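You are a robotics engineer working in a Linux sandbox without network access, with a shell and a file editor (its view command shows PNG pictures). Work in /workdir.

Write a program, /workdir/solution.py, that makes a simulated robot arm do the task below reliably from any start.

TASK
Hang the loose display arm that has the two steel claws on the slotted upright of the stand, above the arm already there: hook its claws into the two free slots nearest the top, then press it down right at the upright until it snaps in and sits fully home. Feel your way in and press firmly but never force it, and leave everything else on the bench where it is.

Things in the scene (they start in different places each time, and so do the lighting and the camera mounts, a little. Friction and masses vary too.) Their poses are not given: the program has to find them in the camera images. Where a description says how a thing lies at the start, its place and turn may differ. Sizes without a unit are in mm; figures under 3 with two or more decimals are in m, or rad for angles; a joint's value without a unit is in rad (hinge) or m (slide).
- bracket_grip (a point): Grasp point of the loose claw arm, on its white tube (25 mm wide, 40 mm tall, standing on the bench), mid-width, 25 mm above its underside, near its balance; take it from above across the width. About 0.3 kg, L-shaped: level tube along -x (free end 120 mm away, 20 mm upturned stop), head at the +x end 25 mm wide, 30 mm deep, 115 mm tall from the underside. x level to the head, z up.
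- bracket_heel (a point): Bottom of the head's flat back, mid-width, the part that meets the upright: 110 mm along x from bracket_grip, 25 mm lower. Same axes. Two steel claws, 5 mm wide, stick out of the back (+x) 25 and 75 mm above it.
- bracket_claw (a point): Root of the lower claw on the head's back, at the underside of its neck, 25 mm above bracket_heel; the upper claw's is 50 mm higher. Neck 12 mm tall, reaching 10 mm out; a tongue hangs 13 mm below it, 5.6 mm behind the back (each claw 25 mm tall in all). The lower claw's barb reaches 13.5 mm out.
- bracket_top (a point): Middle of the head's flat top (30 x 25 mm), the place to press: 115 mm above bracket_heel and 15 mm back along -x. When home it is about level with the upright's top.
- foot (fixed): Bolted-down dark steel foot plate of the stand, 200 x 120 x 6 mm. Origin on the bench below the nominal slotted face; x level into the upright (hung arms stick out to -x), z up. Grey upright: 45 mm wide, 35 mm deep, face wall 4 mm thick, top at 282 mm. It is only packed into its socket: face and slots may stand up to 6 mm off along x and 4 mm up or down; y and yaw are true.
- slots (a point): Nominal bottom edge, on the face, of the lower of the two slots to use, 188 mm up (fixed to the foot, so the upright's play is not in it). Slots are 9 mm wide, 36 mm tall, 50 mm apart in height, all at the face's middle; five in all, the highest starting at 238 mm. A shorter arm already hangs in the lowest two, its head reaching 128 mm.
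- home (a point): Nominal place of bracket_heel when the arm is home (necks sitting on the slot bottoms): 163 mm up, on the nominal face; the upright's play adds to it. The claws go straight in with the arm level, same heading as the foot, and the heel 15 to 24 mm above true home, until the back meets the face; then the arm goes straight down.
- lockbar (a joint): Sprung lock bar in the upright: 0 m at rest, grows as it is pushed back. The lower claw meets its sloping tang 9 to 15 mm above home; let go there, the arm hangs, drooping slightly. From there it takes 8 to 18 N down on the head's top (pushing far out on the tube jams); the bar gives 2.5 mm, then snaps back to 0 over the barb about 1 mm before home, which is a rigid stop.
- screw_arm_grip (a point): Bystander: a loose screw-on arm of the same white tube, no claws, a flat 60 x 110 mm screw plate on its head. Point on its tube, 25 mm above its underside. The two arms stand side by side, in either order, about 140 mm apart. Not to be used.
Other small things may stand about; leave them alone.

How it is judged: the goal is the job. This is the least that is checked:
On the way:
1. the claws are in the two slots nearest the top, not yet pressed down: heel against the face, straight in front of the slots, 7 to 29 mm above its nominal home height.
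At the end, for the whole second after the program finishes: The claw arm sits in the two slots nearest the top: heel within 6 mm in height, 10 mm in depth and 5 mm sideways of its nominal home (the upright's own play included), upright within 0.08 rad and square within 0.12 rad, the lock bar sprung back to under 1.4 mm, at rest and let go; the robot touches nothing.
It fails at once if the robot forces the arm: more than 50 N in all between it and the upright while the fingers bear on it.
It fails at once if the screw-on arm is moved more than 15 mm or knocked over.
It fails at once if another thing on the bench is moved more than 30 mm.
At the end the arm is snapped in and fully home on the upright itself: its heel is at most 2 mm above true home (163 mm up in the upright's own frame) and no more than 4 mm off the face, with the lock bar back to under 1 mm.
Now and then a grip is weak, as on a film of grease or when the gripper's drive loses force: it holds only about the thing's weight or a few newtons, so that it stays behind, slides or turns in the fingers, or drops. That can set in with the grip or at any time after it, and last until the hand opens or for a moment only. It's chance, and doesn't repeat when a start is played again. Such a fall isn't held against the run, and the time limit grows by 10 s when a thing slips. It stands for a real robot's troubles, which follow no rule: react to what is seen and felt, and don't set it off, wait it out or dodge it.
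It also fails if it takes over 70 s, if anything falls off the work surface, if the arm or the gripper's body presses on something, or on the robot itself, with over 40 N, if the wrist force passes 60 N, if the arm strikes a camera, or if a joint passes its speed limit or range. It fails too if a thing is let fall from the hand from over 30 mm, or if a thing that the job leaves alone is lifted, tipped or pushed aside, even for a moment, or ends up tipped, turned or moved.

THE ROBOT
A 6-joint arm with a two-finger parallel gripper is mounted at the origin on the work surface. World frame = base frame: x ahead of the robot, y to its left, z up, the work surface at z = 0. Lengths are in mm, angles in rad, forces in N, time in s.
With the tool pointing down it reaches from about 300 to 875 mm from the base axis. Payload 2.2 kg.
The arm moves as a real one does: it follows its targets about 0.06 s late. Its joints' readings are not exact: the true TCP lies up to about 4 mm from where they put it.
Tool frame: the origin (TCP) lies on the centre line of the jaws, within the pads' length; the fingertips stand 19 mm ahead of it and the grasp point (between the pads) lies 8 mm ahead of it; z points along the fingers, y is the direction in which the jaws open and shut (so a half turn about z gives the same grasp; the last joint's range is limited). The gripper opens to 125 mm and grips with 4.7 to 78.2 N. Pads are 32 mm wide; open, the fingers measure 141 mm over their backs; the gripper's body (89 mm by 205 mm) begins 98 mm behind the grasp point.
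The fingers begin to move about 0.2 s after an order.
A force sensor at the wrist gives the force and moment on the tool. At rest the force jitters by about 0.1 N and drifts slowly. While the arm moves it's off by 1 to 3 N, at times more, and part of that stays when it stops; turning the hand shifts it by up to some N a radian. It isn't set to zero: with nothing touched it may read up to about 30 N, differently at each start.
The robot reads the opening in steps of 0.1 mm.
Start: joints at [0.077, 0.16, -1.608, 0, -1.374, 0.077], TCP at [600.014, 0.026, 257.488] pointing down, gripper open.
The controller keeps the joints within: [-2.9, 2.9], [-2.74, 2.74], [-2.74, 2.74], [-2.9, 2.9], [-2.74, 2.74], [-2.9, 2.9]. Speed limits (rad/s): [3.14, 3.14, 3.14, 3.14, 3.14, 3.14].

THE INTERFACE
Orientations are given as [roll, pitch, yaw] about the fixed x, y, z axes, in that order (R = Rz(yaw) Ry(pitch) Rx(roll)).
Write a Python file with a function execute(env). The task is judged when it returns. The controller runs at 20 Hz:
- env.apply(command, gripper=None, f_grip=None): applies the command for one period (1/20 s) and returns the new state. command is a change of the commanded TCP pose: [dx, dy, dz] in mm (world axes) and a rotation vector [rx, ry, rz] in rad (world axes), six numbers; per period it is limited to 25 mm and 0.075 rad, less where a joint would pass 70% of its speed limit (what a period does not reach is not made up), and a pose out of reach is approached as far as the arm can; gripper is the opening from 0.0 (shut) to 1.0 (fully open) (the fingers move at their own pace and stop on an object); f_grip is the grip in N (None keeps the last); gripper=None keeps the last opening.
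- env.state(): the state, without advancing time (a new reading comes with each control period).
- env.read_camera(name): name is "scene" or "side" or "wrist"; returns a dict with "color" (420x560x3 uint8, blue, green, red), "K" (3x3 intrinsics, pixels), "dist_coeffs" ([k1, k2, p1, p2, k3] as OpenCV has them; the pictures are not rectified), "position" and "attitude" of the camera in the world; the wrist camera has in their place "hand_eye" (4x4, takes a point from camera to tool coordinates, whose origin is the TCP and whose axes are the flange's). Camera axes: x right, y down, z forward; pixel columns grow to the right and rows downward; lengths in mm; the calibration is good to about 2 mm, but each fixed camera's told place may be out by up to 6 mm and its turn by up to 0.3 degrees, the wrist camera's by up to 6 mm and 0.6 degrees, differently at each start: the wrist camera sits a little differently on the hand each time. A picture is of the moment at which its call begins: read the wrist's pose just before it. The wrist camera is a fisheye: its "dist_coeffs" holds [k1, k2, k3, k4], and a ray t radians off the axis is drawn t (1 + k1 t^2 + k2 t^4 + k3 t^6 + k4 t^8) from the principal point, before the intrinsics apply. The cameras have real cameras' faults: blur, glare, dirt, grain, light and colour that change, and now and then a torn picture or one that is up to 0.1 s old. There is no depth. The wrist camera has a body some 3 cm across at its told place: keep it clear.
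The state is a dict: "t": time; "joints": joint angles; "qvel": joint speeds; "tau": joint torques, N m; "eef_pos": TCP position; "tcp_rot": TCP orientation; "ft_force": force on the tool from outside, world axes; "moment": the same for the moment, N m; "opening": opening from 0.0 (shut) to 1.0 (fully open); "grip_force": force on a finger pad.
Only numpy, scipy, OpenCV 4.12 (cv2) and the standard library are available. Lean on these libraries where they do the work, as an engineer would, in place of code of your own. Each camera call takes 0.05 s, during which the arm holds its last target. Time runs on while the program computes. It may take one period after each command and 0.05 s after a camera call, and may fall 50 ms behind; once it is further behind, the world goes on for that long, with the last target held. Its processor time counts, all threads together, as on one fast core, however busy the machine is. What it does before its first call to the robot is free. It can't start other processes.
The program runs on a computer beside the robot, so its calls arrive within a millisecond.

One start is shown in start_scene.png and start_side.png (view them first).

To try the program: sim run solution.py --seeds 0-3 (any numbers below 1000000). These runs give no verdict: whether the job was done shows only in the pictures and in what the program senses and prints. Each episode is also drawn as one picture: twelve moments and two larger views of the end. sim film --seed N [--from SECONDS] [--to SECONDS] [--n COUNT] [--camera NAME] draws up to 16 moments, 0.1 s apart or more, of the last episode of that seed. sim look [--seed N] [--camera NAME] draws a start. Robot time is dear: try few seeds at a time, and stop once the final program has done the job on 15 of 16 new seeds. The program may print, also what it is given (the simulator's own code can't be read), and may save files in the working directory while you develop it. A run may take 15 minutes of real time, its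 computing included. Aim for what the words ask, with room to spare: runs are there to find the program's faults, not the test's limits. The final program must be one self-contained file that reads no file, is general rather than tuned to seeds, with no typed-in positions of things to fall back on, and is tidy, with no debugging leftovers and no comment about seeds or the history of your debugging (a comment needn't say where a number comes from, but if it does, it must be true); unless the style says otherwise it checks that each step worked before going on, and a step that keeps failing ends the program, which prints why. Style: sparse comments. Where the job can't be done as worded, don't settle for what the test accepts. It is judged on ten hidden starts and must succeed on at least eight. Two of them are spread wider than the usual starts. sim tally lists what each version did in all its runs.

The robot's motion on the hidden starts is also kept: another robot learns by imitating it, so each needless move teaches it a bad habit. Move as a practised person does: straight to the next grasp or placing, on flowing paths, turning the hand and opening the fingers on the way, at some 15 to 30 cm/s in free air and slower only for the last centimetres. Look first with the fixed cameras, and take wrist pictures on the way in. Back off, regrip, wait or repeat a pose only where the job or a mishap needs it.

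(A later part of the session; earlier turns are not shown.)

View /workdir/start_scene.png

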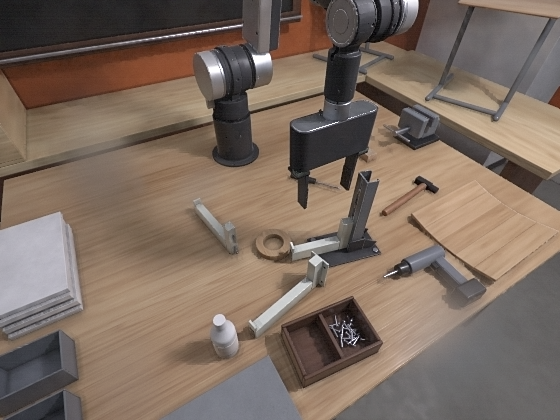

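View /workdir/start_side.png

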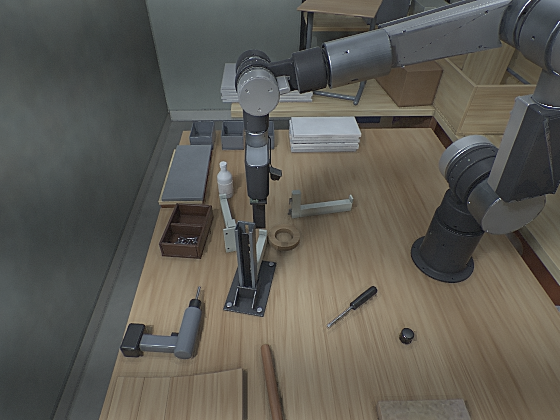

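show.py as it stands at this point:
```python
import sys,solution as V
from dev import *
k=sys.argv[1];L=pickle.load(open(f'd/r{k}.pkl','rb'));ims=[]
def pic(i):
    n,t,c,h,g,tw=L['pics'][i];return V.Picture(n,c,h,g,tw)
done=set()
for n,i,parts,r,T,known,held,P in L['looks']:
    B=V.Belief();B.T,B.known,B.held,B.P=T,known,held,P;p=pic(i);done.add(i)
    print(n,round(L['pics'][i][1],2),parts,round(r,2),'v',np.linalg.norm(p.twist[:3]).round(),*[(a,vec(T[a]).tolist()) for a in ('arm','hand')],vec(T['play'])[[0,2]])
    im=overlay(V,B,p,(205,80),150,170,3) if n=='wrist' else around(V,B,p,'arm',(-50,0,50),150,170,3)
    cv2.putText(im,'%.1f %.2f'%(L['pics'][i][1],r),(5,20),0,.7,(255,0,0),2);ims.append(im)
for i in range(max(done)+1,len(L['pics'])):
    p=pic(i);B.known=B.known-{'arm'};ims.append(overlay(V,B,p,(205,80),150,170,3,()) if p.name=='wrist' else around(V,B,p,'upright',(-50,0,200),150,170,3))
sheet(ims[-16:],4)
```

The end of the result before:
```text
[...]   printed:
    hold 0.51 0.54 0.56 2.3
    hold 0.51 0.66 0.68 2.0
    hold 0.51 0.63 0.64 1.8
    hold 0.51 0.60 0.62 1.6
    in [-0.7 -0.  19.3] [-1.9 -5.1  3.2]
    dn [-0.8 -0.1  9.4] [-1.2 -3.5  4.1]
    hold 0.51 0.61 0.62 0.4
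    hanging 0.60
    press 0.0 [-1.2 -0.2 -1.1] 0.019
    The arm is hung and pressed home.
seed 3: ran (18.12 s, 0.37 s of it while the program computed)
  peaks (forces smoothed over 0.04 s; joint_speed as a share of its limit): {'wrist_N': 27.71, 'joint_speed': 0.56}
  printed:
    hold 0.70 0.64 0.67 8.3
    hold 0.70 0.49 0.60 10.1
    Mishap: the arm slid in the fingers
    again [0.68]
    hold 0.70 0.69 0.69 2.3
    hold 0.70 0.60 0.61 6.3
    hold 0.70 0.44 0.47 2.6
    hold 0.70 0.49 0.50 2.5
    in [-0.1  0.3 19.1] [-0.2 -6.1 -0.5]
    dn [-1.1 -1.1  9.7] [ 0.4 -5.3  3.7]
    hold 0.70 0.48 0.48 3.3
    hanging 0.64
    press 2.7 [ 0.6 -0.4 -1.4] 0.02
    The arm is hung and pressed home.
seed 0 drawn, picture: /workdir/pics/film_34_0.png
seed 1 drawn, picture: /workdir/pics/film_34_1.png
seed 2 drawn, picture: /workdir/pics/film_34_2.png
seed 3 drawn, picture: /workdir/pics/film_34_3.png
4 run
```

```bash
cd /workdir; sed -i 's/ims\[-16:\]/ims[:16]/' show.py; for k in 0 1 3; do python3 show.py $k | head -16; cp d/v.png d/v$k.png; done
```

View /workdir/d/v0.png

View /workdir/d/v3.png

View /workdir/d/v1.png

```text
wrist 0.1 ('fingers', 'foot') 0.54 v 0.0 ('arm', [458.7, -449.7, -0.0, 0.0, 0.0, -2574.2]) ('hand', [0.4, 0.4, -0.1, 0.2, -0.2, -0.3]) [4.7 3. ]
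wrist 2.23 ('fingers', 'arm', 'other') 0.24 v 176.0 ('arm', [458.7, -449.5, -0.0, 0.0, 0.0, -2572.8]) ('hand', [0.7, -0.0, -0.1, 0.1, -0.4, -0.9]) [4.7 3. ]
wrist 2.78 ('arm', 'other') 0.29 v 193.0 ('arm', [458.8, -449.4, -0.0, 0.0, 0.0, -2572.9]) ('hand', [0.3, -0.4, -0.4, 0.1, -0.4, -0.9]) [4.8 3. ]
wrist 3.48 ('arm',) 0.46 v 0.0 ('arm', [-109.2, -0.0, 36.6, 2.2, 3141.2, -0.3]) ('hand', [-0.2, -0.6, -0.8, 0.2, -0.4, -0.5]) [4.8 3. ]
wrist 3.88 ('arm',) 0.44 v 212.0 ('arm', [-109.0, -0.0, 36.2, 2.4, 3141.4, -0.3]) ('hand', [-0.3, -0.6, -1.2, 0.2, -0.4, -0.5]) [4.8 3. ]
wrist 3.88 ('arm',) 0.45 v 212.0 ('arm', [-108.0, -0.0, 36.0, -2.4, -3136.3, 0.3]) ('hand', [-0.2, -0.6, -1.0, 0.2, -0.4, -0.5]) [4.8 3. ]
wrist 4.18 ('arm',) 0.15 v 250.0 ('arm', [-109.0, -0.0, 36.2, 2.4, 3141.4, -0.3]) ('hand', [-0.3, -0.6, -1.2, 0.2, -0.4, -0.5]) [4.8 3. ]
wrist 4.18 ('arm',) 0.17 v 250.0 ('arm', [-109.0, -0.0, 36.2, 2.4, 3141.4, -0.3]) ('hand', [-0.3, -0.6, -1.2, 0.2, -0.4, -0.5]) [4.8 3. ]
wrist 6.98 ('fingers', 'arm', 'other') 0.41 v 1.0 ('arm', [459.7, -449.4, -0.0, 0.0, 0.0, -2574.4]) ('hand', [-0.8, -0.2, -1.8, -0.4, -0.6, -0.5]) [4.8 3. ]
wrist 7.53 ('arm', 'other') 0.37 v 19.0 ('arm', [459.8, -449.4, -0.0, 0.0, 0.0, -2574.9]) ('hand', [-0.9, -0.3, -1.7, -0.6, -0.8, -0.7]) [4.8 3. ]
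wrist 8.23 ('arm',) 0.48 v 0.0 ('arm', [-110.0, -0.0, 36.9, 1.9, 3141.4, -0.3]) ('hand', [-0.9, -0.3, -1.7, -0.6, -0.9, -0.4]) [4.8 3. ]
wrist 10.28 ('fingers', 'arm', 'other') 0.38 v 1.0 ('arm', [459.0, -448.3, -0.0, 0.0, 0.0, -2574.7]) ('hand', [-1.1, -0.2, -1.6, -0.9, -1.2, -0.3]) [4.8 3. ]
wrist 10.83 ('arm', 'other') 0.34 v 22.0 ('arm', [458.9, -448.2, -0.0, 0.0, 0.0, -2575.5]) ('hand', [-1.1, -0.2, -1.7, -1.0, -1.0, -0.3]) [4.8 3. ]
wrist 11.53 ('arm',) 0.49 v 0.0 ('arm', [-109.9, -0.0, 37.0, 1.5, 3141.4, -0.2]) ('hand', [-1.1, -0.2, -1.6, -1.0, -1.0, -0.1]) [4.8 3. ]
wrist 11.93 ('arm',) 0.45 v 212.0 ('arm', [-109.8, -0.0, 37.0, -1.6, -3141.5, 0.2]) ('hand', [-1.1, -0.2, -1.7, -1.0, -1.0, -0.0]) [4.8 3. ]
wrist 11.93 ('arm',) 0.44 v 212.0 ('arm', [-106.8, -0.0, 35.8, -1.8, -3141.1, 0.3]) ('hand', [-1.1, -0.2, -1.7, -1.0, -1.0, -0.0]) [4.8 3. ]
wrist 0.1 ('fingers', 'foot') 0.78 v 0.0 ('arm', [616.2, -365.1, -0.0, 0.0, -0.0, -1224.5]) ('hand', [1.6, 0.6, -0.2, 0.1, -1.0, -0.8]) [4.5 2.1]
wrist 1.77 ('fingers', 'arm', 'other') 0.5 v 179.0 ('arm', [616.1, -363.9, -0.0, 0.0, -0.0, -1223.5]) ('hand', [2.0, -2.1, 0.7, 0.0, -1.4, 0.1]) [4.7 2.1]
wrist 2.32 ('arm', 'other') 0.54 v 194.0 ('arm', [616.3, -363.7, -0.0, 0.0, -0.0, -1223.3]) ('hand', [1.7, -3.0, 0.8, 0.8, -2.4, 0.1]) [4.7 2.2]
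wrist 3.02 ('arm',) 0.55 v 0.0 ('arm', [105.5, 0.1, 38.4, -3141.0, 0.4, -0.7]) ('hand', [1.6, -3.0, 2.1, 0.7, -3.5, -0.4]) [4.7 2.2]
wrist 3.42 ('arm',) 0.56 v 212.0 ('arm', [105.6, 0.1, 39.0, -3141.1, 1.0, -1.0]) ('hand', [1.5, -3.0, 2.6, 0.5, -3.8, -0.4]) [4.7 2.2]
wrist 3.42 ('arm',) 0.56 v 212.0 ('arm', [105.8, 0.1, 40.5, -3141.1, 1.0, 0.7]) ('hand', [1.5, -3.0, 2.2, 0.6, -3.5, -0.4]) [4.7 2.2]
wrist 3.72 ('arm',) 0.42 v 250.0 ('arm', [105.6, 0.1, 39.2, -3141.1, 1.2, -0.4]) ('hand', [1.5, -3.0, 2.8, 0.6, -3.8, -0.3]) [4.6 2.2]
wrist 3.72 ('arm',) 0.43 v 250.0 ('arm', [106.0, 0.1, 40.0, -3141.1, 1.2, 4.8]) ('hand', [1.5, -3.0, 2.7, 0.5, -3.8, -0.3]) [4.6 2.2]
wrist 6.27 ('foot', 'upright') 0.56 v 94.0 ('arm', [105.6, 0.1, 38.7, 3141.5, -1.3, 0.7]) ('hand', [0.9, -2.3, -0.5, -0.1, -6.6, 0.4]) [5.  2.9]
wrist 6.27 ('arm',) 0.44 v 94.0 ('arm', [105.7, 0.0, 38.7, 3141.4, -1.4, 1.1]) ('hand', [0.9, -2.2, -0.4, -0.2, -6.7, 0.8]) [5.  2.9]
wrist 6.27 ('arm',) 0.56 v 94.0 ('arm', [106.2, 0.0, 42.6, 3141.2, -1.2, 17.1]) ('hand', [0.9, -2.2, -0.4, -0.1, -6.6, 0.9]) [5.  2.9]
side 7.08 ('foot', 'upright') 0.55 v 0.0 ('arm', [105.8, 0.0, 36.5, 3141.1, -1.0, 11.3]) ('hand', [1.3, 0.9, 0.1, -0.6, -6.9, 0.8]) [5.1 2.9]
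scene 7.12 ('foot', 'upright') 0.55 v 0.0 ('arm', [105.8, 0.0, 36.5, 3141.1, -1.0, 11.3]) ('hand', [1.3, 0.9, 0.1, -0.6, -6.9, 0.8]) [5.1 2.9]
wrist 7.17 ('foot', 'upright') 0.55 v 0.0 ('arm', [105.8, 0.0, 36.5, 3141.1, -1.0, 11.3]) ('hand', [1.3, 0.9, 0.1, -0.6, -6.9, 0.8]) [5.1 2.9]
side 7.08 ('arm',) 0.57 v 0.0 ('arm', [105.9, -0.0, 37.0, 3140.8, -0.4, 10.5]) ('hand', [1.1, 0.9, 0.6, -0.8, -7.2, 1.0]) [5.2 3. ]
scene 7.12 ('arm',) 0.57 v 0.0 ('arm', [105.9, -0.0, 37.0, 3140.8, -0.4, 10.5]) ('hand', [1.1, 0.9, 0.6, -0.8, -7.2, 1.0]) [5.2 3. ]
wrist 0.1 ('fingers', 'foot') 0.78 v 0.0 ('arm', [511.5, -346.9, -0.0, -0.0, 0.0, 3057.1]) ('hand', [2.6, 1.0, -0.9, 0.4, -1.6, -0.5]) [-4.6  0.1]
wrist 2.12 ('fingers', 'arm', 'other') 0.66 v 176.0 ('arm', [511.9, -346.6, -0.0, -0.0, 0.0, 3055.9]) ('hand', [1.8, 0.7, -1.1, 0.3, -1.6, 0.2]) [-4.5  0.1]
wrist 2.67 ('arm', 'other') 0.68 v 194.0 ('arm', [511.7, -346.5, -0.0, -0.0, 0.0, 3055.0]) ('hand', [2.3, 0.3, -1.2, 0.4, -1.3, 0.7]) [-4.4  0.1]
wrist 3.37 ('arm',) 0.7 v 0.0 ('arm', [-71.2, -0.1, 39.0, 1.0, 3140.0, -0.5]) ('hand', [2.5, 0.3, 0.5, 0.5, -1.1, 0.8]) [-4.5  0.1]
wrist 3.77 ('arm',) 0.64 v 212.0 ('arm', [-70.8, -0.1, 39.5, 1.0, 3139.4, -0.7]) ('hand', [2.4, 0.4, 1.0, 0.6, -1.3, 0.7]) [-4.5  0.1]
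wrist 3.77 ('arm',) 0.67 v 212.0 ('arm', [-73.8, -0.1, 41.9, 0.8, 3116.2, -0.5]) ('hand', [2.5, 0.4, 0.7, 0.5, -1.2, 0.7]) [-4.5  0.1]
wrist 4.07 ('arm',) 0.49 v 250.0 ('arm', [-70.5, -0.1, 39.8, 0.9, 3139.0, -0.7]) ('hand', [2.3, 0.4, 1.3, 0.6, -1.5, 0.7]) [-4.5  0.1]
wrist 4.07 ('arm',) 0.6 v 250.0 ('arm', [-62.8, -0.1, 46.4, -0.9, -3120.4, 0.9]) ('hand', [2.3, 0.4, 1.3, 0.7, -1.4, 0.7]) [-4.5  0.1]
wrist 7.27 ('fingers', 'arm', 'other') 0.67 v 0.0 ('arm', [511.9, -347.0, 0.0, -0.0, 0.0, 3056.0]) ('hand', [2.0, 0.5, 1.1, 0.6, -1.6, 0.9]) [-4.7 -0.1]
wrist 7.82 ('arm', 'other') 0.7 v 16.0 ('arm', [512.0, -347.0, 0.0, -0.0, 0.0, 3055.9]) ('hand', [1.9, 0.5, 1.3, 0.5, -1.6, 0.9]) [-4.7 -0.1]
wrist 8.52 ('arm',) 0.7 v 0.0 ('arm', [-69.9, -0.0, 37.1, 0.3, 3141.1, -0.1]) ('hand', [1.8, 0.5, 1.5, 0.6, -1.7, 0.9]) [-4.7 -0.1]
wrist 8.92 ('arm',) 0.69 v 212.0 ('arm', [-69.8, -0.1, 37.4, 0.4, 3140.7, -0.1]) ('hand', [1.8, 0.5, 1.7, 0.6, -1.7, 0.8]) [-4.7 -0.1]
wrist 8.92 ('arm',) 0.69 v 212.0 ('arm', [-68.8, -0.0, 39.2, 0.3, 3139.8, -0.1]) ('hand', [1.8, 0.5, 1.6, 0.6, -1.7, 0.9]) [-4.7 -0.1]
wrist 9.22 ('arm',) 0.6 v 250.0 ('arm', [-69.7, -0.1, 37.6, 0.4, 3140.2, -0.1]) ('hand', [1.7, 0.5, 1.9, 0.7, -1.8, 0.8]) [-4.7 -0.1]
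wrist 9.22 ('arm',) 0.61 v 250.0 ('arm', [-71.5, -0.1, 39.4, 0.3, 3121.8, -0.1]) ('hand', [1.8, 0.5, 1.7, 0.7, -1.7, 0.8]) [-4.7 -0.1]
wrist 10.87 ('foot', 'upright') 0.78 v 102.0 ('arm', [-69.6, -0.1, 37.6, 0.4, 3140.4, -0.1]) ('hand', [1.3, 0.7, 1.9, 1.0, -1.5, 1.0]) [-4.6 -0.1]
```

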